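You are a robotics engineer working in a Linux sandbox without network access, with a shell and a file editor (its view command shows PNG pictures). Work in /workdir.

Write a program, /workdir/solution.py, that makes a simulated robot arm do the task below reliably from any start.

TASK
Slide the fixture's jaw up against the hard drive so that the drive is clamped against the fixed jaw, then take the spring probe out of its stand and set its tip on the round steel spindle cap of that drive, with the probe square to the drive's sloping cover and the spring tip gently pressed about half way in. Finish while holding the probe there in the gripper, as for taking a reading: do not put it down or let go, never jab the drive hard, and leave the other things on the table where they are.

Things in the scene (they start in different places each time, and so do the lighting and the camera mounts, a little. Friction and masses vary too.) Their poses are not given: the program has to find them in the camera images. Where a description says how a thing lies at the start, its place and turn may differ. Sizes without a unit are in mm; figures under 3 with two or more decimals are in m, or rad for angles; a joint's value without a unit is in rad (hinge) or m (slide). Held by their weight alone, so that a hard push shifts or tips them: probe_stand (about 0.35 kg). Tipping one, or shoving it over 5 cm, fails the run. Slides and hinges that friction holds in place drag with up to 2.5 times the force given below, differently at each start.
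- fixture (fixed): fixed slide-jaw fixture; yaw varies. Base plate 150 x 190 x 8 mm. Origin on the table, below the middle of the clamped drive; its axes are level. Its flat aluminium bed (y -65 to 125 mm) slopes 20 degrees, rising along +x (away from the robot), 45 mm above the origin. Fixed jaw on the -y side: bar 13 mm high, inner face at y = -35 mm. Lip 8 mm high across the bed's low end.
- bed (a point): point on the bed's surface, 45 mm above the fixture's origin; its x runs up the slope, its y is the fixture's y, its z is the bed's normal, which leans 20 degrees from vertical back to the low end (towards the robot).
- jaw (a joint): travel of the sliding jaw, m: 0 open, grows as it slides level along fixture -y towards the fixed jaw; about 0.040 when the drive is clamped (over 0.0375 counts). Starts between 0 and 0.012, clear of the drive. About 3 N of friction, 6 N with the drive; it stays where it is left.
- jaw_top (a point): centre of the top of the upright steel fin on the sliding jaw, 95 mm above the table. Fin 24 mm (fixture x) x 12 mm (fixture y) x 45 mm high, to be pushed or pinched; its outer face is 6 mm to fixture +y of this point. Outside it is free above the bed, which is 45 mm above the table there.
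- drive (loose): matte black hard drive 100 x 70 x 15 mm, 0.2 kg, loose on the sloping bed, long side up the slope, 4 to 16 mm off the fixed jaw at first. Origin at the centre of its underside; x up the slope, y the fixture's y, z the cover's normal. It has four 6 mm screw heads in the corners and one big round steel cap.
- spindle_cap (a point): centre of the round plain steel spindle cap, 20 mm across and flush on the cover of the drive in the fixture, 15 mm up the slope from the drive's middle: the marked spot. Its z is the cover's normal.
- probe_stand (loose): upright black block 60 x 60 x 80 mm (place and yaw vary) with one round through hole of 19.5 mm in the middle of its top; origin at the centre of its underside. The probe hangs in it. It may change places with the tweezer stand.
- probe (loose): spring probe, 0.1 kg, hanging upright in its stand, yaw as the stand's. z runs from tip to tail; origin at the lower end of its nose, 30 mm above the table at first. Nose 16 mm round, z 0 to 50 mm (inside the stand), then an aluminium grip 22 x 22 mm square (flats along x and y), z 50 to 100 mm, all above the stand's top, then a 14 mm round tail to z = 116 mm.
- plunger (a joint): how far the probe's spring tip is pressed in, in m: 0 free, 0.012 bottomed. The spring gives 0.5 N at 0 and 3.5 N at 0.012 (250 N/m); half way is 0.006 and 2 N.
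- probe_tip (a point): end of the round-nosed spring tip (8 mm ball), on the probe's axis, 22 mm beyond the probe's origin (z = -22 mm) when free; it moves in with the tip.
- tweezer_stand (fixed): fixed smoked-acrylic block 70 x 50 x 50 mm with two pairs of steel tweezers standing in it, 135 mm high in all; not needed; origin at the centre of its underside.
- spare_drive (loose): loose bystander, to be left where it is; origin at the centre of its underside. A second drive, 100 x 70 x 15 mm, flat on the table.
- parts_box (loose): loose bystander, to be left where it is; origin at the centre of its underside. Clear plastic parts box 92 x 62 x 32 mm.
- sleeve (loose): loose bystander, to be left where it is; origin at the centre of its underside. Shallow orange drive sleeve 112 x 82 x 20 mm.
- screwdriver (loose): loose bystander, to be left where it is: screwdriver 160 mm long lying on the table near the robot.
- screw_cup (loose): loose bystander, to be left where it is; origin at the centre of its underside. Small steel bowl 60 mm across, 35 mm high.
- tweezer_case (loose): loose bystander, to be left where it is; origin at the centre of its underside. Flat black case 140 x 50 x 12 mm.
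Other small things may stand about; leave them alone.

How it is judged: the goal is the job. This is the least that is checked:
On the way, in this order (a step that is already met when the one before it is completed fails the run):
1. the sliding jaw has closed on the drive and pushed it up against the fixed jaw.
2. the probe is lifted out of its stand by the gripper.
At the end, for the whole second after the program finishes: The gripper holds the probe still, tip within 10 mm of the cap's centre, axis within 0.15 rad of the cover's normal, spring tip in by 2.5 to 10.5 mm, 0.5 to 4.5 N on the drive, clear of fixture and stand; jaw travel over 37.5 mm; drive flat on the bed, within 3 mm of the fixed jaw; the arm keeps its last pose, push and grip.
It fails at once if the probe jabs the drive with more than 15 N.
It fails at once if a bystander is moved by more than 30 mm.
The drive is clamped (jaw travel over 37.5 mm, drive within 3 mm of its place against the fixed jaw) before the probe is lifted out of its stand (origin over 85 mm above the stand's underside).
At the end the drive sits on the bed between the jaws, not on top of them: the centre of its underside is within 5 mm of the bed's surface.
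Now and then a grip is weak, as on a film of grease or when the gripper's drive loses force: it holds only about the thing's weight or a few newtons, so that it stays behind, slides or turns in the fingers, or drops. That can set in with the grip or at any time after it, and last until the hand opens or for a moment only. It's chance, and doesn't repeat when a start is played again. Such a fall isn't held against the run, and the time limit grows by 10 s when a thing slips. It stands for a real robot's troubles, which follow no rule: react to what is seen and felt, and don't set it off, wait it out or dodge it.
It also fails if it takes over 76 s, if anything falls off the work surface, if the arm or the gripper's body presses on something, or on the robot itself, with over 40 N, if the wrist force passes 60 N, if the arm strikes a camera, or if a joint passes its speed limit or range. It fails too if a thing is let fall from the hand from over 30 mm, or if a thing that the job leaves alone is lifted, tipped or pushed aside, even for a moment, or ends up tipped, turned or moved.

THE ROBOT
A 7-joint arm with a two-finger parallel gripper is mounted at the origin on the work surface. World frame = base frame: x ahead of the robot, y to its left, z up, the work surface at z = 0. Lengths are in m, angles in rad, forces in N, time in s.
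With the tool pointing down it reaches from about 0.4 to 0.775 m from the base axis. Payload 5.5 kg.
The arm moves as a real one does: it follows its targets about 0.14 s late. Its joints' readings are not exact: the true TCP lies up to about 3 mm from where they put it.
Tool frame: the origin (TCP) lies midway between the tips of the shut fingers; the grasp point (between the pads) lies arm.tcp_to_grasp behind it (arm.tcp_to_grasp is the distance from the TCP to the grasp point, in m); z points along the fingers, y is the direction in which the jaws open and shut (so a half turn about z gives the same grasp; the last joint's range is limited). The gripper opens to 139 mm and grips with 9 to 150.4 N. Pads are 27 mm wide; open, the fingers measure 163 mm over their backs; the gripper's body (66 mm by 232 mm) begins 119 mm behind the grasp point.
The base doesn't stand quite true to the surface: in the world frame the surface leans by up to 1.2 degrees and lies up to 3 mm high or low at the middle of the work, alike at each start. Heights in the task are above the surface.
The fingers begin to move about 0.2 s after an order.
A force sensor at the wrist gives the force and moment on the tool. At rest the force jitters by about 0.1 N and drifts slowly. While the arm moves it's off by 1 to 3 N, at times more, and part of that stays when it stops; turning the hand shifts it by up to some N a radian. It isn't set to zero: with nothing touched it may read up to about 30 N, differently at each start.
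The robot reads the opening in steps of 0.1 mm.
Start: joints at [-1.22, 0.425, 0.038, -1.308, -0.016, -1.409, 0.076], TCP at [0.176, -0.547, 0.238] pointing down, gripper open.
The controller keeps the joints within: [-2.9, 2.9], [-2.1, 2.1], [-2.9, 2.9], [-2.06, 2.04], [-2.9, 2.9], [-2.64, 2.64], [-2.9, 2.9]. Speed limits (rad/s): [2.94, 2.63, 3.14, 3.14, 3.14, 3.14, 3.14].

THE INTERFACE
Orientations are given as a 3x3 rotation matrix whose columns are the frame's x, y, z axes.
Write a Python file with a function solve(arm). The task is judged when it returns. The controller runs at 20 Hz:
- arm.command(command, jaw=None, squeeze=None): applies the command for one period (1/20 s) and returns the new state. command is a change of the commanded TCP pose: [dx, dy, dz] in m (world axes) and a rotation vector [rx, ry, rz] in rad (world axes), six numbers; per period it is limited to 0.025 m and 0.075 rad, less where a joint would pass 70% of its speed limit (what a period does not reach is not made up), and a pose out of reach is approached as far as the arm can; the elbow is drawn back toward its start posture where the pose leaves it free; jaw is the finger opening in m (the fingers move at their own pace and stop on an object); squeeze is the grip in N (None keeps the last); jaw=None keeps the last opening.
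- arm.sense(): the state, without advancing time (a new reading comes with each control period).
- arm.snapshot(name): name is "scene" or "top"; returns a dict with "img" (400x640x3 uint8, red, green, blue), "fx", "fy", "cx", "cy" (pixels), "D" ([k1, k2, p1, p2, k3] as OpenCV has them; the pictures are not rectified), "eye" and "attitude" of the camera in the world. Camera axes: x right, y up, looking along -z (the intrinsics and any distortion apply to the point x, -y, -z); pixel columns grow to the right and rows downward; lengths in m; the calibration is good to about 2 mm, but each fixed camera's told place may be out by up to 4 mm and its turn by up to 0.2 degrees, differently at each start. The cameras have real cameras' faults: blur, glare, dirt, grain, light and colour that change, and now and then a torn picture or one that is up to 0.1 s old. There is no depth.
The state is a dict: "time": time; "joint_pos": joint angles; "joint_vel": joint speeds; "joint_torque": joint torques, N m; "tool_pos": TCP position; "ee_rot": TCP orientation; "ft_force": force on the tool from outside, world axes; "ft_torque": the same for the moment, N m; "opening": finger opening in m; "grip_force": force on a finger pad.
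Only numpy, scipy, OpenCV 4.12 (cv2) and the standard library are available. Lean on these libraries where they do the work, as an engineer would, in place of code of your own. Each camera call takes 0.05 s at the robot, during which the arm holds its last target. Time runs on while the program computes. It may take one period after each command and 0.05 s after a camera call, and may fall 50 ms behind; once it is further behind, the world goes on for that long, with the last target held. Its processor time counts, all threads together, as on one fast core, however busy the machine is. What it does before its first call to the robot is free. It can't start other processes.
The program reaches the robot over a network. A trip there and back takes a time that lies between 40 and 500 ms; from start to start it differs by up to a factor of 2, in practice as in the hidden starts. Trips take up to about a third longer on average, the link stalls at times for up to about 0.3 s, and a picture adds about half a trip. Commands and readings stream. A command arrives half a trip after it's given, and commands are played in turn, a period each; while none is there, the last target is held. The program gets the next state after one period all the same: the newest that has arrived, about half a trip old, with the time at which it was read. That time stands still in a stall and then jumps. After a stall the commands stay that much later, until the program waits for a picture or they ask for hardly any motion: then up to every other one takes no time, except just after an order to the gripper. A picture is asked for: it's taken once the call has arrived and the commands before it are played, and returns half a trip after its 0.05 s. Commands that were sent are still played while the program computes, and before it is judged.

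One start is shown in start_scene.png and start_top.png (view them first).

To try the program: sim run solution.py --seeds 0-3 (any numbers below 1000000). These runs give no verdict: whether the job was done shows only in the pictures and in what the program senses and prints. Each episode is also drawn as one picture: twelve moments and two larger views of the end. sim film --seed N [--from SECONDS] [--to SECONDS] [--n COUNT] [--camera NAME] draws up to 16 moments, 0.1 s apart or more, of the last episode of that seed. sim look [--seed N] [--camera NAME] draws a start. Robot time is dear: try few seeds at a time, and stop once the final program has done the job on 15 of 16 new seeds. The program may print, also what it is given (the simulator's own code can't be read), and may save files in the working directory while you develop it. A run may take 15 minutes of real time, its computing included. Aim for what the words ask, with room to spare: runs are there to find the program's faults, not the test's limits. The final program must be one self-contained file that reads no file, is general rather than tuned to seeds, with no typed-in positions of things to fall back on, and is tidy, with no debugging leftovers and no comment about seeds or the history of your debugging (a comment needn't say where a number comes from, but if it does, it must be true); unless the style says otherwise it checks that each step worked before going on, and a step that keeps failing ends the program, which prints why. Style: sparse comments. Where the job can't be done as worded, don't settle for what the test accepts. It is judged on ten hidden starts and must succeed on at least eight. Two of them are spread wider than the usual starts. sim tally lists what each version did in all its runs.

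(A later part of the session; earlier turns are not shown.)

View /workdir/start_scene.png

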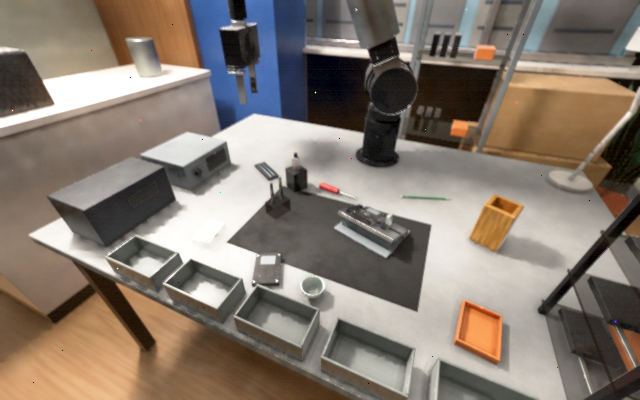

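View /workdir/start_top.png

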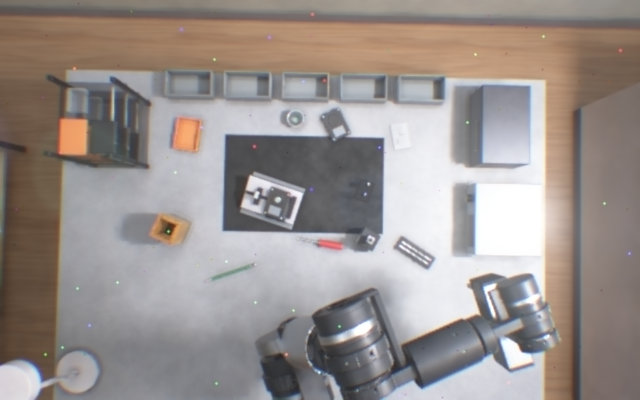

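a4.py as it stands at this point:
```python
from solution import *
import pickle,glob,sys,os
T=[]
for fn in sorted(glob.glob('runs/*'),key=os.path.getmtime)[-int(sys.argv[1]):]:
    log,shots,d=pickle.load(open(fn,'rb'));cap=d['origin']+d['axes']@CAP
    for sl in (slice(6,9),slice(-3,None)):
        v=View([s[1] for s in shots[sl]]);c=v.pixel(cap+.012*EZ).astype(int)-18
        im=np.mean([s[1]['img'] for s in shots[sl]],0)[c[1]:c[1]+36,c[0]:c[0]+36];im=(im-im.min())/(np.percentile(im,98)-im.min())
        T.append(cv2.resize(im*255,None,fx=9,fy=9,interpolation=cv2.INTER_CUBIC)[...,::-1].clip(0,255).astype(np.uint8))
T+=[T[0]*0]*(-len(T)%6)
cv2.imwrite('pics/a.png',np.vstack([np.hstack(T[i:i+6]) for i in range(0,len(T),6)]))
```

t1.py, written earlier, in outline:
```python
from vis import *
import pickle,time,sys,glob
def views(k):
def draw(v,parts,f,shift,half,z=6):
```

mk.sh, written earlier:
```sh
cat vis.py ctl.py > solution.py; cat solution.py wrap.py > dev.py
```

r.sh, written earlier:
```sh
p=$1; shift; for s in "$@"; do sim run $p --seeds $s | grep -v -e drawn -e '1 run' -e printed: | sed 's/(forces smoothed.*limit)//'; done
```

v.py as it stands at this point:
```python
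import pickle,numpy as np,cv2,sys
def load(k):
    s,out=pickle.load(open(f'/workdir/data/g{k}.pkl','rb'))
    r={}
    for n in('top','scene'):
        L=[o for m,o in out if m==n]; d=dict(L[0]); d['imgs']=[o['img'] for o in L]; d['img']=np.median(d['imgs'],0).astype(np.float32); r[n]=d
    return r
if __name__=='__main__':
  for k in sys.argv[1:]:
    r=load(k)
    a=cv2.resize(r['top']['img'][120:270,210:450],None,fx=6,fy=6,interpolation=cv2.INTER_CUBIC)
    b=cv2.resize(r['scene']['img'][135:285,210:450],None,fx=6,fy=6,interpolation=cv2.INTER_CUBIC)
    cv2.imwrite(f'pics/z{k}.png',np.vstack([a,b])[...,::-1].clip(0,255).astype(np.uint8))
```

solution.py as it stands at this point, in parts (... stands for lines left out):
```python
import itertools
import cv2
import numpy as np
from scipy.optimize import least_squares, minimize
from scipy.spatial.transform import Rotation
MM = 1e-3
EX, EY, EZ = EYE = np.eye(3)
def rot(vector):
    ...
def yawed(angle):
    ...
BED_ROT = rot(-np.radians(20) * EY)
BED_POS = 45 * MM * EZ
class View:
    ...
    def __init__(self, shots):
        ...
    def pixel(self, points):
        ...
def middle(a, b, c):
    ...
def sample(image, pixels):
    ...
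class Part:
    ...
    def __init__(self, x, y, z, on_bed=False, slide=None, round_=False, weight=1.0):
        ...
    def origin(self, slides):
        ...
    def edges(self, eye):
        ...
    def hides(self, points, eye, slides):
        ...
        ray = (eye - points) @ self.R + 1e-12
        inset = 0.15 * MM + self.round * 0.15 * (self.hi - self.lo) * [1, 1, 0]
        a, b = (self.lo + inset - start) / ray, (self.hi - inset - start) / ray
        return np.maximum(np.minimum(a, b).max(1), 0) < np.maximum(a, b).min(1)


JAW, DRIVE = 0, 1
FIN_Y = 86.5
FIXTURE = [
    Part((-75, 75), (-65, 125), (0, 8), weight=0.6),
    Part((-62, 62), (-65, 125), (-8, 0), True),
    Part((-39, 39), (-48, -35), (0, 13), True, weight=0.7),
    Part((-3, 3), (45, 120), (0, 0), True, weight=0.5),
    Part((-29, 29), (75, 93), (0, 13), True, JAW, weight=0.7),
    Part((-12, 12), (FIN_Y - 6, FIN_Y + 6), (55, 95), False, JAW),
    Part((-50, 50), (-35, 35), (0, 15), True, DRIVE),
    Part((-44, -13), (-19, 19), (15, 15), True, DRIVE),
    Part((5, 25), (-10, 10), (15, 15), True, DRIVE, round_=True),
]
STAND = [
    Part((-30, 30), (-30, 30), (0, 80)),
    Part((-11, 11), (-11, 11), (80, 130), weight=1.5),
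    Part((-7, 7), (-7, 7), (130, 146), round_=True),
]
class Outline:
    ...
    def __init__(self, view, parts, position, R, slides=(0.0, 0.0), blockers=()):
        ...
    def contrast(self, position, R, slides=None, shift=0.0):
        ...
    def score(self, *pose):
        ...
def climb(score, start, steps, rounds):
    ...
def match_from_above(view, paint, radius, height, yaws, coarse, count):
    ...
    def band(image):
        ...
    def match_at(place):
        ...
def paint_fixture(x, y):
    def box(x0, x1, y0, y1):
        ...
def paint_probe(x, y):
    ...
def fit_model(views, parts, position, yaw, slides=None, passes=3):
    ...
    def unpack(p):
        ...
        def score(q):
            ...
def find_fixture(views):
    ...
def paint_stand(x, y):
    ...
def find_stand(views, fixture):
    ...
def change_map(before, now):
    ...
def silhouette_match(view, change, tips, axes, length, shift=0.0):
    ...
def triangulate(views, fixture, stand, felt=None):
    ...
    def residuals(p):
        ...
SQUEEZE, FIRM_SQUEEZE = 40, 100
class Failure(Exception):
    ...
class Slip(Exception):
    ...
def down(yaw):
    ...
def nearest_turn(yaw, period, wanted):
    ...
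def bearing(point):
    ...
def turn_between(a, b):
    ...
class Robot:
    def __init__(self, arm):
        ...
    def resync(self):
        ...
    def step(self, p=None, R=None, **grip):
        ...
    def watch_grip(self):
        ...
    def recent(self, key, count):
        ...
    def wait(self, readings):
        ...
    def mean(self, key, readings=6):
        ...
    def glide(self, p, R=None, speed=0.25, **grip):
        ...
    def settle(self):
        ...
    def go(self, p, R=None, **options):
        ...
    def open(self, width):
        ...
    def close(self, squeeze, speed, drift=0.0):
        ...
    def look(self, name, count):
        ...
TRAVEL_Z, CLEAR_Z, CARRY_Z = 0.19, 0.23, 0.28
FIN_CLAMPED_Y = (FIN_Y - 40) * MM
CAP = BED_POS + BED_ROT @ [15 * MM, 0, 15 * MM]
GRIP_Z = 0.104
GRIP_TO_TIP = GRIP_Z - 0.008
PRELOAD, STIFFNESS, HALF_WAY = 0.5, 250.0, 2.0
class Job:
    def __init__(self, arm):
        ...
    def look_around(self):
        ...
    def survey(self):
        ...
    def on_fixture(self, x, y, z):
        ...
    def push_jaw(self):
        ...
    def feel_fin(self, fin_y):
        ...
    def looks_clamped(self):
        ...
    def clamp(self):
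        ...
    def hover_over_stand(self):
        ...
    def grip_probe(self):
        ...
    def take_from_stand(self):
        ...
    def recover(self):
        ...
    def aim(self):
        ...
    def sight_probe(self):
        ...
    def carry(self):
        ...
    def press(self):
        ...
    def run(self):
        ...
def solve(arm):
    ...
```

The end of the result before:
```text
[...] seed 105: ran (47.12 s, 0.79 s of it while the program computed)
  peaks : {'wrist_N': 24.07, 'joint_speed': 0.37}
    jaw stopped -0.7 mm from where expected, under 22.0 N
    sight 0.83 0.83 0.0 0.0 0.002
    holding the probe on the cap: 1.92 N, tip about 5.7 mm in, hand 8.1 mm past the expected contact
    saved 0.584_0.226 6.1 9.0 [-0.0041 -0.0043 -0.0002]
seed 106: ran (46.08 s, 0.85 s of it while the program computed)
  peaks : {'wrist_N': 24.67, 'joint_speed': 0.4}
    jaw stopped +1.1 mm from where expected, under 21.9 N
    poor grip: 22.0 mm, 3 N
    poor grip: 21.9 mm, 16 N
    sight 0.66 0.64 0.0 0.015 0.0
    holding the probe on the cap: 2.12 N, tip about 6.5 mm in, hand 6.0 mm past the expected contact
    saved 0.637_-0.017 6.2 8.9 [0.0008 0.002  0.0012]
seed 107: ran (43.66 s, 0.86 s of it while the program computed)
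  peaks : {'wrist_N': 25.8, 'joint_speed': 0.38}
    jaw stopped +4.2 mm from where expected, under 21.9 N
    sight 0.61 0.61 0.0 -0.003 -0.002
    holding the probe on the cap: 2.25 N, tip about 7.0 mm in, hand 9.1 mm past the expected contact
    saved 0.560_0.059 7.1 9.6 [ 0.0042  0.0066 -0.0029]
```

```bash
cd /workdir; python3 - <<'E'
import pickle,numpy as np
for fn in('0.637_-0.017','0.488_0.116'):
    log,shots,d=pickle.load(open(f'runs/{fn}.pkl','rb'))
    i=[k for k,s in enumerate(log) if s['k'].get('squeeze')==40][0];last=None
    print(fn)
    for s in log[i+10:]:
        cur=(round(s['grip_force']/2),round(s['opening']*500),s['k'].get('squeeze'))
        if cur!=last: print('%.2f %.1f %.1f z%.3f'%(s['time'],s['grip_force'],s['opening']*1e3,s['tool_pos'][2]),{a:round(float(b),3) for a,b in s['k'].items()},end=' | ')
        last=cur
    print()
E
python3 a4.py 8
```

View /workdir/pics/a.png

```text
0.637_-0.017
22.83 0.0 48.4 z0.096 {'jaw': 0.033, 'squeeze': 40.0} | 22.88 0.0 46.5 z0.096 {'jaw': 0.031, 'squeeze': 40.0} | 22.93 0.0 44.5 z0.096 {'jaw': 0.029, 'squeeze': 40.0} | 22.99 0.0 42.4 z0.096 {'jaw': 0.028, 'squeeze': 40.0} | 23.03 0.0 40.5 z0.096 {'jaw': 0.026, 'squeeze': 40.0} | 23.08 0.0 38.5 z0.096 {'jaw': 0.024, 'squeeze': 40.0} | 23.13 0.0 36.7 z0.096 {'jaw': 0.022, 'squeeze': 40.0} | 23.19 0.0 34.5 z0.096 {'jaw': 0.02, 'squeeze': 40.0} | 23.23 0.0 32.7 z0.096 {'jaw': 0.018, 'squeeze': 40.0} | 23.28 0.0 30.8 z0.096 {'jaw': 0.016, 'squeeze': 40.0} | 23.38 0.1 26.8 z0.096 {'jaw': 0.012, 'squeeze': 40.0} | 23.43 0.1 24.8 z0.096 {'jaw': 0.01, 'squeeze': 40.0} | 23.53 40.0 21.8 z0.096 {'jaw': 0.006, 'squeeze': 40.0} | 23.72 30.1 21.9 z0.096 {'jaw': 0.0, 'squeeze': 40.0} | 23.78 4.4 22.0 z0.096 {'jaw': 0.0, 'squeeze': 40.0} | 25.18 3.4 22.0 z0.096 {'jaw': 0.04} | 25.52 0.0 25.3 z0.096 {} | 25.58 0.0 35.1 z0.096 {} | 25.63 0.0 38.3 z0.096 {} | 25.69 0.0 39.5 z0.096 {'jaw': 0.036, 'squeeze': 40.0} | 26.03 0.0 38.0 z0.096 {'jaw': 0.023, 'squeeze': 40.0}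 | 26.08 0.0 35.8 z0.096 {'jaw': 0.021, 'squeeze': 40.0} | 26.13 0.0 33.8 z0.096 {'jaw': 0.019, 'squeeze': 40.0} | 26.18 0.0 31.8 z0.096 {'jaw': 0.017, 'squeeze': 40.0} | 26.24 0.0 29.7 z0.096 {'jaw': 0.015, 'squeeze': 40.0} | 26.28 0.0 28.0 z0.096 {'jaw': 0.013, 'squeeze': 40.0} | 26.33 0.0 26.1 z0.096 {'jaw': 0.011, 'squeeze': 40.0} | 26.38 0.0 24.4 z0.096 {'jaw': 0.01, 'squeeze': 40.0} | 26.43 0.0 22.3 z0.096 {'jaw': 0.008, 'squeeze': 40.0} | 26.48 40.0 21.8 z0.096 {'jaw': 0.006, 'squeeze': 40.0} | 26.68 18.4 21.9 z0.096 {'jaw': 0.0, 'squeeze': 40.0} | 26.73 16.0 21.9 z0.096 {'jaw': 0.0, 'squeeze': 40.0} | 28.13 15.7 21.9 z0.096 {'jaw': 0.04} | 28.48 0.0 26.7 z0.096 {} | 28.52 0.0 35.0 z0.096 {} | 28.58 0.0 38.5 z0.096 {} | 28.63 0.0 39.5 z0.096 {'jaw': 0.037, 'squeeze': 40.0} | 28.98 0.0 37.9 z0.096 {'jaw': 0.023, 'squeeze': 40.0} | 29.02 0.0 36.0 z0.096 {'jaw': 0.021, 'squeeze': 40.0} | 29.07 0.0 34.1 z0.096 {'jaw': 0.019, 'squeeze': 40.0} | 29.13 0.0 31.8 z0.096 {'jaw': 0.017, 'squeeze': 40.0} | 29.18 0.0 30.1 z0.096 {'jaw': 0.015, 'squeeze': 40.0} | 29.23 0.0 28.2 z0.096 {'jaw': 0.013, 'squeeze': 40.0} | 29.28 0.0 26.1 z0.096 {'jaw': 0.012, 'squeeze': 40.0} | 29.32 0.0 24.6 z0.096 {'jaw': 0.01, 'squeeze': 40.0} | 29.38 0.0 22.2 z0.096 {'jaw': 0.008, 'squeeze': 40.0} | 29.43 40.0 21.8 z0.096 {'jaw': 0.006, 'squeeze': 40.0} | 29.68 40.0 21.8 z0.096 {} | 
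0.488_0.116
23.24 0.0 52.9 z0.090 {'jaw': 0.033, 'squeeze': 40.0} | 23.33 0.0 49.6 z0.090 {'jaw': 0.029, 'squeeze': 40.0} | 23.39 0.0 47.4 z0.090 {'jaw': 0.028, 'squeeze': 40.0} | 23.43 0.0 45.8 z0.090 {'jaw': 0.026, 'squeeze': 40.0} | 23.49 0.0 43.4 z0.090 {'jaw': 0.024, 'squeeze': 40.0} | 23.54 0.0 41.4 z0.090 {'jaw': 0.022, 'squeeze': 40.0} | 23.59 0.0 39.5 z0.090 {'jaw': 0.02, 'squeeze': 40.0} | 23.64 0.0 37.5 z0.090 {'jaw': 0.018, 'squeeze': 40.0} | 23.68 0.0 35.9 z0.090 {'jaw': 0.016, 'squeeze': 40.0} | 23.73 0.0 34.5 z0.090 {'jaw': 0.014, 'squeeze': 40.0} | 23.77 0.0 32.5 z0.090 {'jaw': 0.012, 'squeeze': 40.0} | 23.84 0.0 29.7 z0.090 {'jaw': 0.01, 'squeeze': 40.0} | 23.89 0.0 27.7 z0.090 {'jaw': 0.008, 'squeeze': 40.0} | 23.94 0.0 25.7 z0.090 {'jaw': 0.006, 'squeeze': 40.0} | 23.99 0.0 23.8 z0.090 {'jaw': 0.004, 'squeeze': 40.0} | 24.05 39.8 21.8 z0.090 {'jaw': 0.002, 'squeeze': 40.0} | 24.29 39.9 21.8 z0.090 {} | 24.45 22.6 21.9 z0.090 {} | 24.49 9.8 21.9 z0.090 {} | 24.53 8.5 21.9 z0.090 {'squeeze': 100.0} | 24.59 8.3 21.9 z0.090 {} | 24.84 100.0 21.5 z0.094 {} |
```

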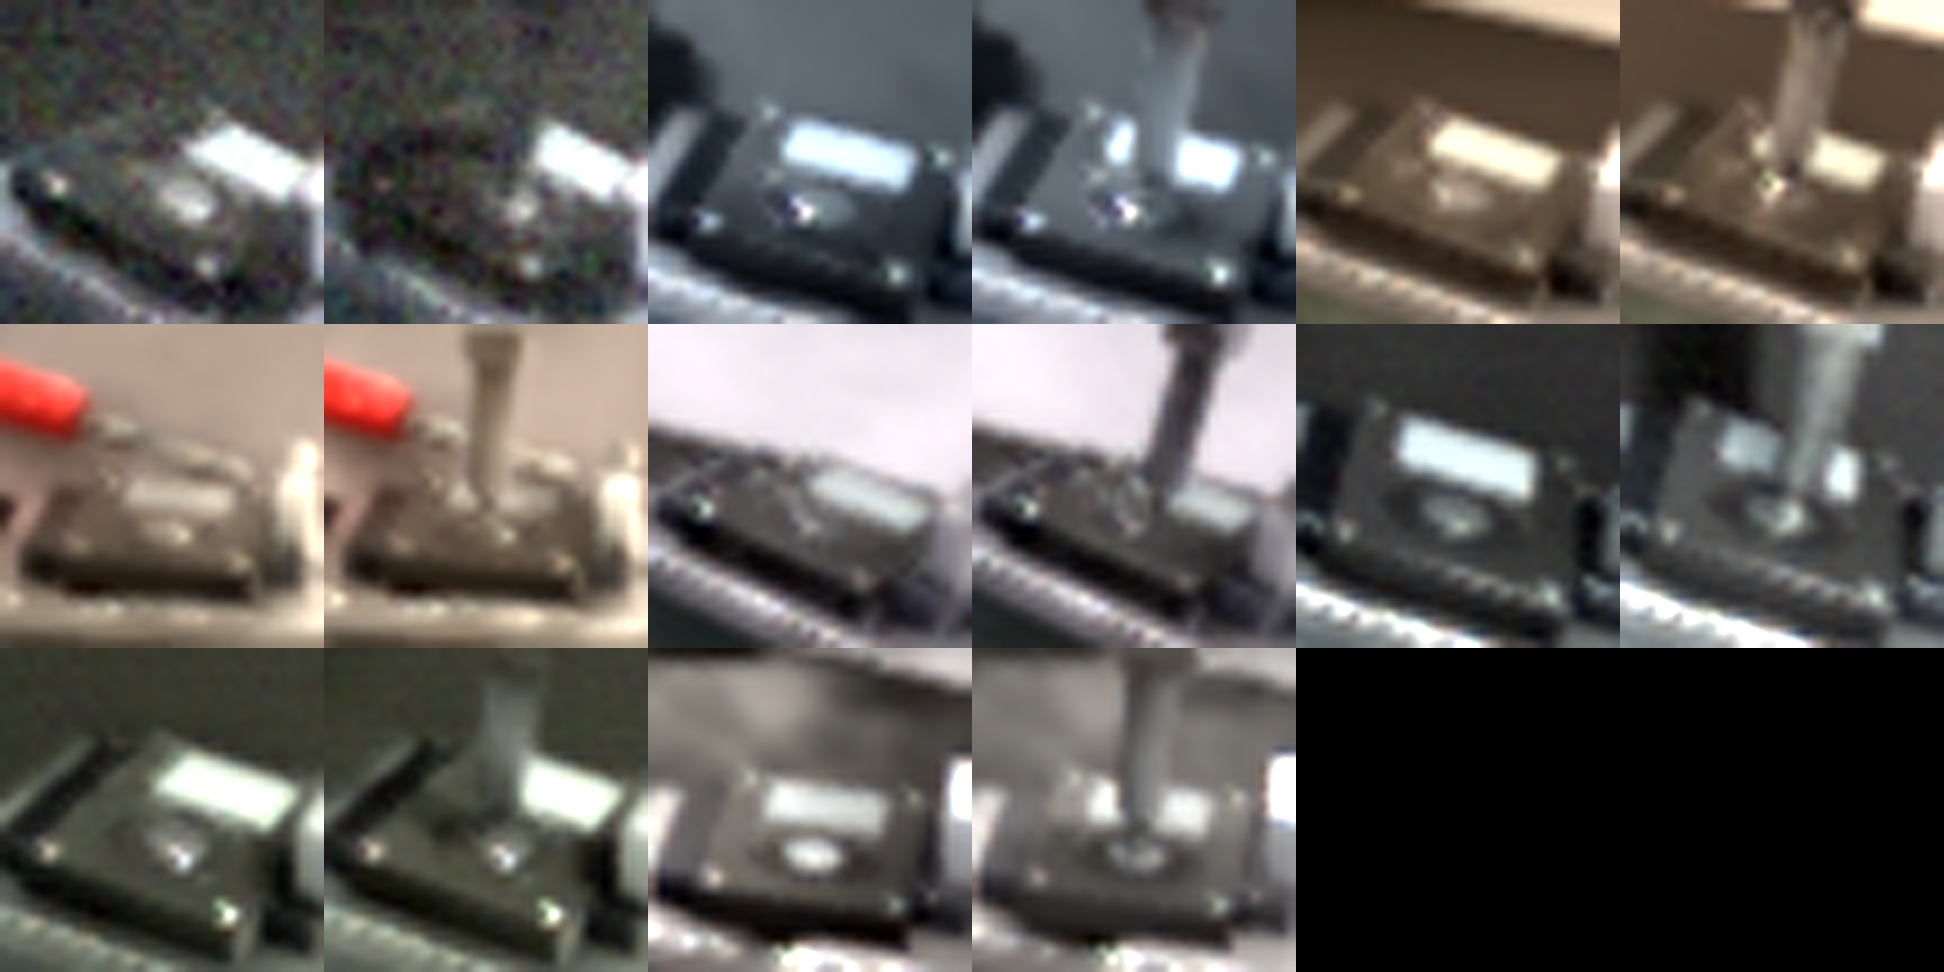

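```bash
cd /workdir; cat > inj.py <<'E'

MODE=open('/workdir/mode').read().split()
_cmd=_Spy.command; _st=dict(phase=0)
def _faulty(s,c,**k):
    j=_jobs[-1]; r=j.robot; kind,val=MODE[0],float(MODE[1])
    if kind=='slide':
        if _st['phase']==0 and r.holding: _st.update(phase=1,z=r.p[2],n=0); k=dict(jaw=.028)
        if _st['phase']==1:
            if r.state['tool_pos'][2]-_st['z']>val: _st['phase']=2; k=dict(jaw=0.,squeeze=40)
        out=_cmd(s,c,**k)
        if _st['phase'] in(1,2):
            if _st['phase']==2:
                _st['n']+=1
                if _st['n']>12:_st['phase']=3
            return dict(out,opening=.0218,grip_force=40.)
        return out
    if kind=='drop':
        if _st['phase']==0 and r.holding: _st.update(phase=1,t=r.state['time'])
        if _st['phase']==1 and r.state['time']>_st['t']+val: _st.update(phase=2,n=0); k=dict(jaw=.026)
        if _st['phase']==2:
            _st['n']+=1
            if _st['n']==9: k=dict(jaw=0.); _st['phase']=3
            return dict(_cmd(s,c,**k),grip_force=40.)
    return _cmd(s,c,**k)
_Spy.command=_faulty
if MODE[0]=='turn':
    def _take(self):
        r=self.robot; R0=r.R; R=R0@rot(float(MODE[1])*EY)
        r.go(self.foot+GRIP_Z*EZ-R@self.pads,R,speed=.08); self.grip_probe()
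        self.turn,self.tip=0.,self.pads+GRIP_TO_TIP*EZ
        r.glide(r.p+.14*EZ,speed=.08); r.glide(r.p,R0)
    _Job.take_from_stand=_take
E
cat dev.py inj.py > fault.py
t(){ echo "$2 $3" > mode; echo "== $2 $3"; sh r.sh fault.py $1; }
t 101 slide 0.08; t 102 slide 0.002; t 105 slide 0.016; t 107 turn 0.22; t 3 drop 3.5; python3 a4.py 5
cat > a6.py <<'E'
from t1 import *
import solution as S
ds=np.arange(-6,6.1,.5);rows=[]
for k in range(24):
    s,out=pickle.load(open(f'data/g{k}.pkl','rb'));V=[S.View([o for m,o in out if m==n][:3]) for n in('top','scene')];f=S.find_fixture(V);R=yawed(f['yaw']);r=[]
    for v,sh in zip(V,(0,f['shift'])):
        o=S.Outline(v,[S.FIXTURE[8]],f['position'],R,f['slides']);r.append(ds[np.argmax([o.score(f['position']+R@BED_ROT[:,0]*x*MM,R,None,sh) for x in ds])])
    rows.append(r+list((f['slides']*1e3).round(1)))
print(np.array(rows).T,np.median(rows,0))
E
sed -i 's/f,g=find/f=find/' t1.py; python3 a6.py
```

View /workdir/pics/a.png

```text
== slide 0.08
seed 101: ran (55.43 s, 1.51 s of it while the program computed)
  peaks : {'wrist_N': 23.1, 'joint_speed': 0.38}
    jaw stopped -0.6 mm from where expected, under 21.9 N
    the probe slipped out of the fingers
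    recover {'position': array([ 0.51116438, -0.04162713,  0.        ]), 'yaw': np.float64(1.5626239828994493), 'shift': array([0.44803065, 1.64955297]), 'slides': None, 'score': np.float64(9.10761718564784)} {'position': array([ 0.51047274, -0.04184143,  0.        ]), 'yaw': np.float64(1.5594092843506442), 'shift': array([0.39198272, 1.84110205]), 'slides': None, 'score': np.float64(9.126688297787599)}
    sight 0.64 0.64 0.0 -0.003 0.0
    holding the probe on the cap: 1.74 N, tip about 5.0 mm in, hand 5.7 mm past the expected contact
    saved 0.612_0.104 6.5 9.1 [ 0.0015  0.0012 -0.003 ]
== slide 0.002
seed 102: ran (42.25 s, 0.84 s of it while the program computed)
  peaks : {'wrist_N': 23.18, 'joint_speed': 0.37}
    jaw stopped -0.5 mm from where expected, under 22.2 N
    sight 0.59 0.39 -0.03 0.036 0.0
    the probe has slid 36 mm and turned -0.03 rad in the fingers
    holding the probe on the cap: 2.10 N, tip about 6.4 mm in, hand 6.7 mm past the expected contact
    saved 0.558_0.148 6.4 9.2 [-0.0003 -0.0039 -0.0006]
== slide 0.016
seed 105: ran (64.53 s, 1.43 s of it while the program computed)
  peaks : {'wrist_N': 24.07, 'joint_speed': 0.37}
    jaw stopped -0.7 mm from where expected, under 21.9 N
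    the probe slipped out of the fingers
    recover {'position': array([ 0.53731141, -0.37695806,  0.        ]), 'yaw': np.float64(1.19546347228207), 'shift': array([-1.86200056, -1.80105626]), 'slides': None, 'score': np.float64(8.957433069964338)} {'position': array([ 0.5367405 , -0.38193005,  0.        ]), 'yaw': np.float64(1.2045877139637147), 'shift': array([-1.19439935, -1.5683105 ]), 'slides': None, 'score': np.float64(9.000711122751962)}
    sight 0.73 0.73 0.03 0.003 0.002
    holding the probe on the cap: 2.01 N, tip about 6.0 mm in, hand 7.5 mm past the expected contact
    saved 0.584_0.226 6.1 9.0 [-0.0041 -0.0043 -0.0002]
== turn 0.22
seed 107: ran (44.74 s, 0.82 s of it while the program computed)
  peaks : {'wrist_N': 25.79, 'joint_speed': 0.61}
    jaw stopped +4.2 mm from where expected, under 21.9 N
    the grip has weakened, squeezing harder
    sight 0.61 0.26 -0.24 -0.003 0.0
    the probe has slid -3 mm and turned -0.24 rad in the fingers
    holding the probe on the cap: 1.92 N, tip about 5.7 mm in, hand 3.2 mm past the expected contact
    saved 0.560_0.059 7.1 9.6 [ 0.0042  0.0066 -0.0029]
== drop 3.5
seed 3: ran (38.41 s, 1.45 s of it while the program computed)
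  peaks : {'wrist_N': 23.71, 'joint_speed': 0.38}
    jaw stopped +1.9 mm from where expected, under 21.8 N
    the grip has weakened, squeezing harder
    the probe slipped out of the fingers
    recover {'position': array([ 0.35356368, -0.44650475,  0.        ]), 'yaw': np.float64(1.355404076568723), 'shift': array([ 0.03472325, -0.80496264]), 'slides': None, 'score': np.float64(5.258609474409825)} {'position': array([ 0.5438477 , -0.39300228,  0.        ]), 'yaw': np.float64(-0.09194231193523494), 'shift': array([ 1.25331829, -0.33535918]), 'slides': None, 'score': np.float64(8.934893652301648)}
    stopped: the probe is not in its stand
    saved 0.492_0.057 5.9 8.9 [ 0.0013  0.0051 -0.0008]
[[ -1.   -0.5   0.5   0.   -1.5  -0.5  -1.   -0.5  -1.5  -0.5  -2.   -2.
    0.    0.5  -1.   -1.   -1.5  -0.5  -2.   -1.   -0.5  -0.5  -1.    0. ]
 [ -0.5   1.    0.   -6.   -0.5  -2.    0.    6.    1.    6.    0.    0.5
    0.5   4.5  -6.   -4.5   5.    5.5  -4.    3.    1.   -2.    6.   -0.5]
 [-10.5  -4.4  -7.4  -0.1  -6.8  -0.9 -12.   -2.8  -9.3  -9.9  -6.1  -0.9
   -4.6  -0.8  -7.   -5.4  -8.4  -4.   -9.9  -3.3  -3.   -8.3  -4.7  -7.1]
 [ 13.7  15.5   6.6  10.2  15.    9.7  11.7   4.7  10.   14.8  14.3   6.
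   12.4  11.9  13.7  14.   14.5   8.4  15.1  14.4   5.6  10.   13.8   8.1]] [-0.75  0.25 -5.75 12.15]
```

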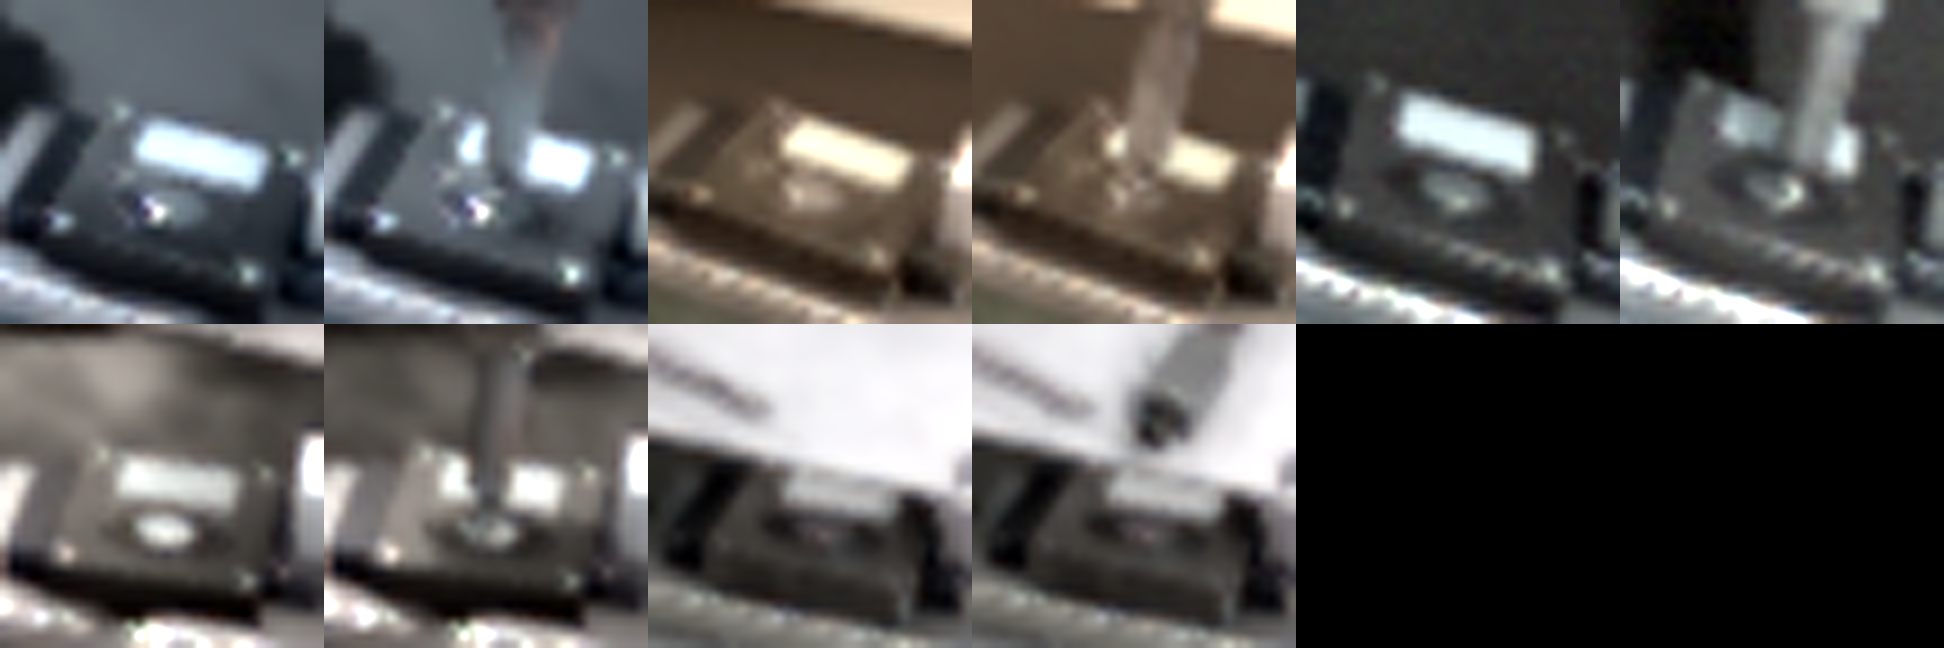

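```bash
cd /workdir; mkdir -p flt; for n in 0.612_0.104 0.558_0.148 0.584_0.226 0.560_0.059 0.492_0.057; do mv runs/$n.pkl flt/; done
cat > a7.py <<'E'
from solution import *
import pickle,glob,sys,os,time
np.set_printoptions(precision=1,suppress=True,linewidth=220)
NOSE=[Part((-8,8),(-8,8),(22,68),round_=True)]
for fn in sys.argv[1:]:
    log,shots,d=pickle.load(open(fn,'rb'));f=d['fixture'];A=d['axes']
    i=[k for k,s in enumerate(log) if s['k'].get('squeeze')==40][0];R=log[i]['ee_rot'];f0=np.mean([s['ft_force'] for s in log[i:i+8]],0)
    L=[s for s in log[i:i+40] if 0.0225<s['opening']<.04]
    first=[s['opening'] for s in L if s['grip_force']>0.01];e=[s for s in log[i:i+45] if s['grip_force']>30]
    fy=np.array([(s['ft_force']-f0)@R[:,1] for s in L]);off=(first[0]-.022)*500 if first else 0
    sg=np.sign(fy[-3:].sum()+(e[1]['ft_force']-f0)@R[:,1])
    out=[]
    for sl in(slice(-6,-3),slice(-3,None)):
        v=View([s[1] for s in shots[sl]]);st=log[shots[sl][0][2]-1];Rr=st['ee_rot']
        m=A@[0,.02,.05];shift=v.pixel(f['position']+m)+f['shift']-v.pixel(d['origin']+m)
        tip=st['tool_pos']+Rr[:,2]*(GRIP_TO_TIP-.0115);Rp=Rr@np.diag([1,-1,-1]);o=Outline(v,NOSE,tip,Rp)
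        xs=np.arange(-9,9.1,.5);sc=[o.score(tip+A[:,1]*x*MM,Rp,None,shift) for x in xs];out+=[xs[np.argmax(sc)],max(sc)]
    print(fn,'foot',d['foot']*1e3,'pinch off %.1f'%(off*sg),'world',off*sg*R[:2,1],'nose y/score',np.array(out),'sign',np.sign(Rr[:,0]@A[:,1]),'toolx',R[:2,0])
E
python3 a7.py old/* runs/* flt/0.584*
```

```text
old/0.457_0.182.pkl foot [ 429.1 -207.1   -2.4] pinch off 5.6 world [ 2.6 -5. ] nose y/score [-0.5  4.2 -0.5  2.9] sign 1.0 toolx [0.9 0.5]
old/0.474_0.017.pkl foot [ 448.8 -230.    -3.1] pinch off 2.7 world [-2.6 -0.5] nose y/score [2.  3.1 2.5 2.1] sign -1.0 toolx [ 0.2 -1. ]
old/0.481_0.211.pkl foot [ 602.5 -113.4   -0.8] pinch off 6.2 world [-0.2 -6.2] nose y/score [3.  3.  3.  3.3] sign 1.0 toolx [ 1. -0.]
old/0.485_-0.024.pkl foot [ 603.7 -233.5   -0.8] pinch off -0.4 world [ 0.4 -0.1] nose y/score [ 1.   4.3 -3.   1. ] sign -1.0 toolx [-0.3 -1. ]
old/0.513_0.137.pkl foot [ 439.4 -423.5    2.1] pinch off -3.5 world [ 2.8 -2.1] nose y/score [-0.5  3.7 -1.5  3.1] sign -1.0 toolx [-0.6 -0.8]
old/0.586_0.062.pkl foot [ 452.1 -402.2    1.7] pinch off 4.4 world [-0.4 -4.4] nose y/score [3.  2.1 4.  1.4] sign 1.0 toolx [ 1.  -0.1]
old/0.592_0.115.pkl foot [ 562.5 -424.4    2.4] pinch off 5.4 world [-2.6 -4.7] nose y/score [6.  1.3 5.  1.2] sign 1.0 toolx [ 0.9 -0.5]
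old/0.620_0.226.pkl foot [ 576.1 -424.2    1.8] pinch off 3.3 world [ 1.8 -2.7] nose y/score [-2.5  1.6 -3.   1.1] sign 1.0 toolx [0.8 0.6]
old/0.625_0.193.pkl foot [ 543.8 -161.4    0.4] pinch off -1.3 world [ 1.3 -0.3] nose y/score [ 0.   0.8 -1.   1. ] sign -1.0 toolx [-0.2 -1. ]
old/0.633_0.084.pkl foot [ 375.7 -443.1    0.4] pinch off 4.0 world [ 0.7 -4. ] nose y/score [1.  0.9 2.  1.2] sign 1.0 toolx [1.  0.2]
old/0.659_-0.035.pkl foot [ 392.7 -418.     5.9] pinch off 5.0 world [ 2.1 -4.6] nose y/score [-5.   0.8 -5.5  0.9] sign 1.0 toolx [0.9 0.4]
runs/0.455_-0.041.pkl foot [ 584.5 -248.4    1.1] pinch off -0.4 world [ 0.4 -0. ] nose y/score [-3.   2.9 -3.5  1.8] sign -1.0 toolx [-0.1 -1. ]
runs/0.488_0.116.pkl foot [ 603.  -218.8   -2.8] pinch off 0.0 world [ 0. -0.] nose y/score [2.5 3.7 2.5 3.5] sign 1.0 toolx [0.9 0.3]
runs/0.605_0.015.pkl foot [ 487.6 -130.    -0.1] pinch off 0.6 world [ 0.1 -0.5] nose y/score [-3.5  0.8 -4.5  0.6] sign 1.0 toolx [1.  0.2]
runs/0.637_-0.017.pkl foot [ 438.5 -312.2    3.6] pinch off 2.4 world [-2.  -1.3] nose y/score [-0.5  1.2 -5.5  1.1] sign -1.0 toolx [ 0.5 -0.8]
flt/0.584_0.226.pkl foot [ 533.9 -380.8    4.5] pinch off 4.0 world [-1.4 -3.8] nose y/score [1.  2.  5.5 1.8] sign 1.0 toolx [ 0.9 -0.4]
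```

```bash
cd /workdir; sed -i 's/FIN_Y = 86.5/FIN_Y = 87/' vis.py; sh mk.sh; cat > reach_b.py <<'E'

def solve(arm):
    j=Job(arm);r=j.robot
    for x,y,yaw in eval(open('/workdir/mode').read()):
        j.origin=np.array([x,y,0]);yaw=np.radians(yaw);j.axes=yawed(yaw);j.across_yaw=nearest_turn(yaw+np.pi/2,np.pi,bearing(j.origin)-.25)
        j.turn,j.tip=0.,j.pads+GRIP_TO_TIP*EZ
        r.glide(np.array([.45,-.2,.28]),down(-.4+.6*(j.across_yaw-bearing(j.origin))),speed=.3,jaw=0.);r.settle();r.resync()
        touch,R,n=j.aim();r.glide(np.r_[touch[:2],CARRY_Z],R)
        for d in(.045,-.006):
            try: r.go(touch+d*n,R,speed=.25 if d>0 else .03)
            except Failure as e: print(e)
            print(x,y,round(yaw,2),d,((r.state['tool_pos']-touch-d*n)*1e3).round(1),turn_between(r.state['ee_rot'],R).round(3),r.state['joint_pos'].round(2),r.state['time'])
        r.glide(np.r_[r.p[:2],.28])
E
cat solution.py reach_b.py > reach.py; echo "[(.44,0,-25),(.43,-.05,25),(.415,.02,0),(.40,.15,-30)]" > mode; sh r.sh reach.py 15
cat > a8.py <<'E'
from solution import *
import pickle,glob,sys
from multiprocessing import Pool
cv2.setNumThreads(1)
def one(fn):
    d=pickle.load(open(fn,'rb'));out=d[1];rng=np.random.default_rng(1)
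    def V(ft,fs): return [View([dict(o[1],img=f(o[1]['img'].astype(np.float32)).clip(0,255).astype(np.uint8)) for o in out if o[0]==n][:3]) for n,f in(('top',ft),('scene',fs))]
    I=lambda a:a;N=lambda a:a*.6+rng.normal(0,9,a.shape);B=lambda a:cv2.GaussianBlur(a,(0,0),1.1);O=lambda a:a*1.3+35;D=lambda a:a*.3+rng.normal(0,1.5,a.shape)
    res=[]
    for ft,fs in((I,I),(N,N),(B,B),(O,I),(D,D)):
        v=V(ft,fs);f=find_fixture(v);s=find_stand(v,f);res.append((f,s))
    f0,s0=res[0];t=fn[-16:]
    for f,s in res:
        ef=np.linalg.norm(f['position']-f0['position'])*1e3;es=np.linalg.norm(s['position']-s0['position'])*1e3;ey=abs((np.degrees(s['yaw']-s0['yaw'])+45)%90-45)
        t+=' | %.1f %.1f'%(f['score'],s['score'])+(' F%.0f'%ef if ef>3 else '')+(' S%.0f'%es if es>3 else '')+(' Y%.0f'%ey if ey>6 else '')
    return t
if __name__=='__main__':
    for t in Pool(4).map(one,[f'data/g{k}.pkl' for k in range(24)]+glob.glob('runs/*')+glob.glob('flt/*')):print(t)
E
OMP_NUM_THREADS=1 python3 a8.py
```

```text
seed 15: ran (40.54 s)
  peaks : {'wrist_N': 2.88, 'joint_speed': 0.7}
    0.44 0 -0.44 0.045 [-0.1 -0.6 -0.2] [ 0.004 -0.     0.   ] [ 1.55  0.22 -1.13 -2.05 -0.1  -0.77 -0.62] 7.0167
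    0.44 0 -0.44 -0.006 [ 0.  -0.5  0. ] [ 0.004  0.    -0.   ] [ 1.31  0.45 -1.11 -2.05  0.29 -0.62 -1.05] 9.2333
    0.43 -0.05 0.44 0.045 [ 0.1 -0.7 -0.2] [ 0.    -0.     0.001] [ 0.27  0.01 -0.57 -2.02  0.31 -0.87  0.67] 15.8333
    0.43 -0.05 0.44 -0.006 [-0.1 -0.7 -0.2] [ 0.    -0.     0.001] [ 0.31  0.16 -0.64 -2.04  0.49 -0.77  0.5 ] 17.925
    the arm stops 6 mm short of [0.38  0.02  0.186]
    0.415 0.02 0.0 0.045 [ 5.9  0.8 -1.3] [-0.001 -0.021 -0.002] [ 1.65  0.34 -1.45 -2.05  0.38 -0.75  1.58] 26.075
    0.415 0.02 0.0 -0.006 [ 0.3 -0.7  0. ] [0.004 0.    0.   ] [ 1.23  0.71 -1.48 -2.05  1.05 -0.88  0.83] 28.325
    0.4 0.15 -0.52 0.045 [-0.1  1.1 -0.1] [-0.     0.    -0.002] [ 1.26  0.09 -0.37 -2.05 -0.38 -0.98  0.05] 35.875
    0.4 0.15 -0.52 -0.006 [-0.3  1.1 -0. ] [ 0.    -0.    -0.002] [ 1.45  0.29 -0.67 -2.05 -0.22 -0.78 -0.09] 38.1833
data/g0.pkl | 6.0 8.4 | 5.0 7.4 | 5.3 7.4 | 5.0 9.1 | 5.4 7.9
data/g1.pkl | 6.4 7.8 | 5.1 6.5 | 5.7 6.5 | 6.2 7.9 | 5.6 6.9
data/g2.pkl | 5.9 7.9 | 4.7 6.9 | 5.0 6.9 | 5.9 7.9 | 5.2 7.3
data/g3.pkl | 5.9 8.9 | 4.6 7.9 | 5.0 7.7 | 6.4 9.6 | 5.2 8.3
data/g4.pkl | 6.3 8.8 | 5.1 7.5 | 5.4 7.4 | 6.6 9.4 | 5.6 8.1
data/g5.pkl | 5.6 7.0 | 4.5 5.7 | 4.8 6.1 | 5.2 7.8 | 5.0 6.2
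data/g6.pkl | 6.1 8.5 | 5.3 7.8 | 5.4 7.3 | 5.6 8.7 | 5.6 8.2
data/g7.pkl | 5.9 7.8 | 4.5 6.4 | 5.1 6.7 | 5.6 8.8 | 5.0 7.0
data/g8.pkl | 6.2 8.9 | 4.4 7.1 | 5.3 7.5 | 6.2 9.0 | 5.1 7.8
data/g9.pkl | 5.8 8.3 | 4.5 7.3 | 5.0 7.3 | 5.0 5.9 | 5.1 7.7
data/g10.pkl | 6.0 9.2 | 4.8 8.3 | 5.3 7.9 | 4.8 9.8 F4 | 5.4 8.7
data/g11.pkl | 5.6 7.3 | 4.3 5.7 | 4.8 5.8 | 1.4 4.4 F228 S276 Y27 | 4.9 6.5
data/g12.pkl | 6.3 8.2 | 4.9 7.4 | 5.2 7.0 Y42 | 5.7 8.1 | 5.6 7.8
data/g13.pkl | 5.9 8.9 | 4.8 8.1 | 5.3 8.0 | 5.9 9.1 | 5.3 8.5
data/g14.pkl | 4.6 6.7 | 3.8 6.0 | 4.1 5.4 F5 S4 | 4.9 7.0 | 4.1 6.2
data/g15.pkl | 6.2 9.0 | 4.7 7.7 | 5.2 7.6 | 6.3 6.5 S390 Y21 | 5.2 8.2
data/g16.pkl | 5.7 9.1 | 4.5 8.1 | 4.9 7.7 | 6.4 8.7 | 5.0 8.6
data/g17.pkl | 6.7 8.7 | 5.5 7.7 | 5.9 7.3 | 6.6 9.3 | 6.0 8.0
data/g18.pkl | 5.7 8.5 | 4.2 7.5 | 4.9 7.1 | 2.3 5.3 F435 S24 | 4.8 7.8
data/g19.pkl | 6.6 8.8 | 5.2 7.9 | 5.7 7.7 S4 | 6.6 8.9 | 5.8 8.2
data/g20.pkl | 5.8 6.9 | 4.8 6.0 | 4.9 5.7 | 5.7 7.7 | 5.2 6.3
data/g21.pkl | 4.3 7.8 | 3.0 6.6 | 3.6 6.4 F4 S3 | 4.5 8.4 | 3.5 6.9
data/g22.pkl | 6.9 8.1 | 5.6 7.2 | 6.0 6.8 | 6.4 8.6 | 6.2 7.5
data/g23.pkl | 6.4 8.6 | 4.9 7.3 | 5.4 7.4 | 6.6 8.8 | 5.5 7.9
0.637_-0.017.pkl | 6.2 8.9 | 4.4 7.2 | 5.2 7.5 | 6.2 8.9 | 5.1 8.0
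/0.605_0.015.pkl | 6.0 8.6 | 5.0 7.7 | 5.5 7.2 | 4.8 9.0 | 5.4 8.1
/0.488_0.116.pkl | 5.8 7.9 | 4.3 6.7 | 4.9 6.6 | 5.8 7.9 | 4.9 7.3
0.455_-0.041.pkl | 5.1 8.4 | 4.2 7.3 | 4.4 7.2 | 4.0 9.0 F4 | 4.6 7.7
/0.492_0.057.pkl | 5.9 8.9 | 4.6 8.0 | 5.0 7.7 | 6.4 9.7 | 5.1 8.4
/0.558_0.148.pkl | 6.4 9.2 | 4.8 7.9 | 5.4 7.8 | 6.7 8.7 | 5.4 8.4
/0.612_0.104.pkl | 6.5 9.1 | 5.4 7.7 | 5.5 7.4 | 6.9 10.6 | 5.8 8.2
/0.584_0.226.pkl | 6.1 9.0 | 4.8 8.0 | 5.2 8.0 S4 | 5.8 8.7 F5 | 5.4 8.3
/0.560_0.059.pkl | 7.1 9.6 | 6.0 8.6 | 6.3 8.2 | 6.3 10.0 | 6.5 9.1
```

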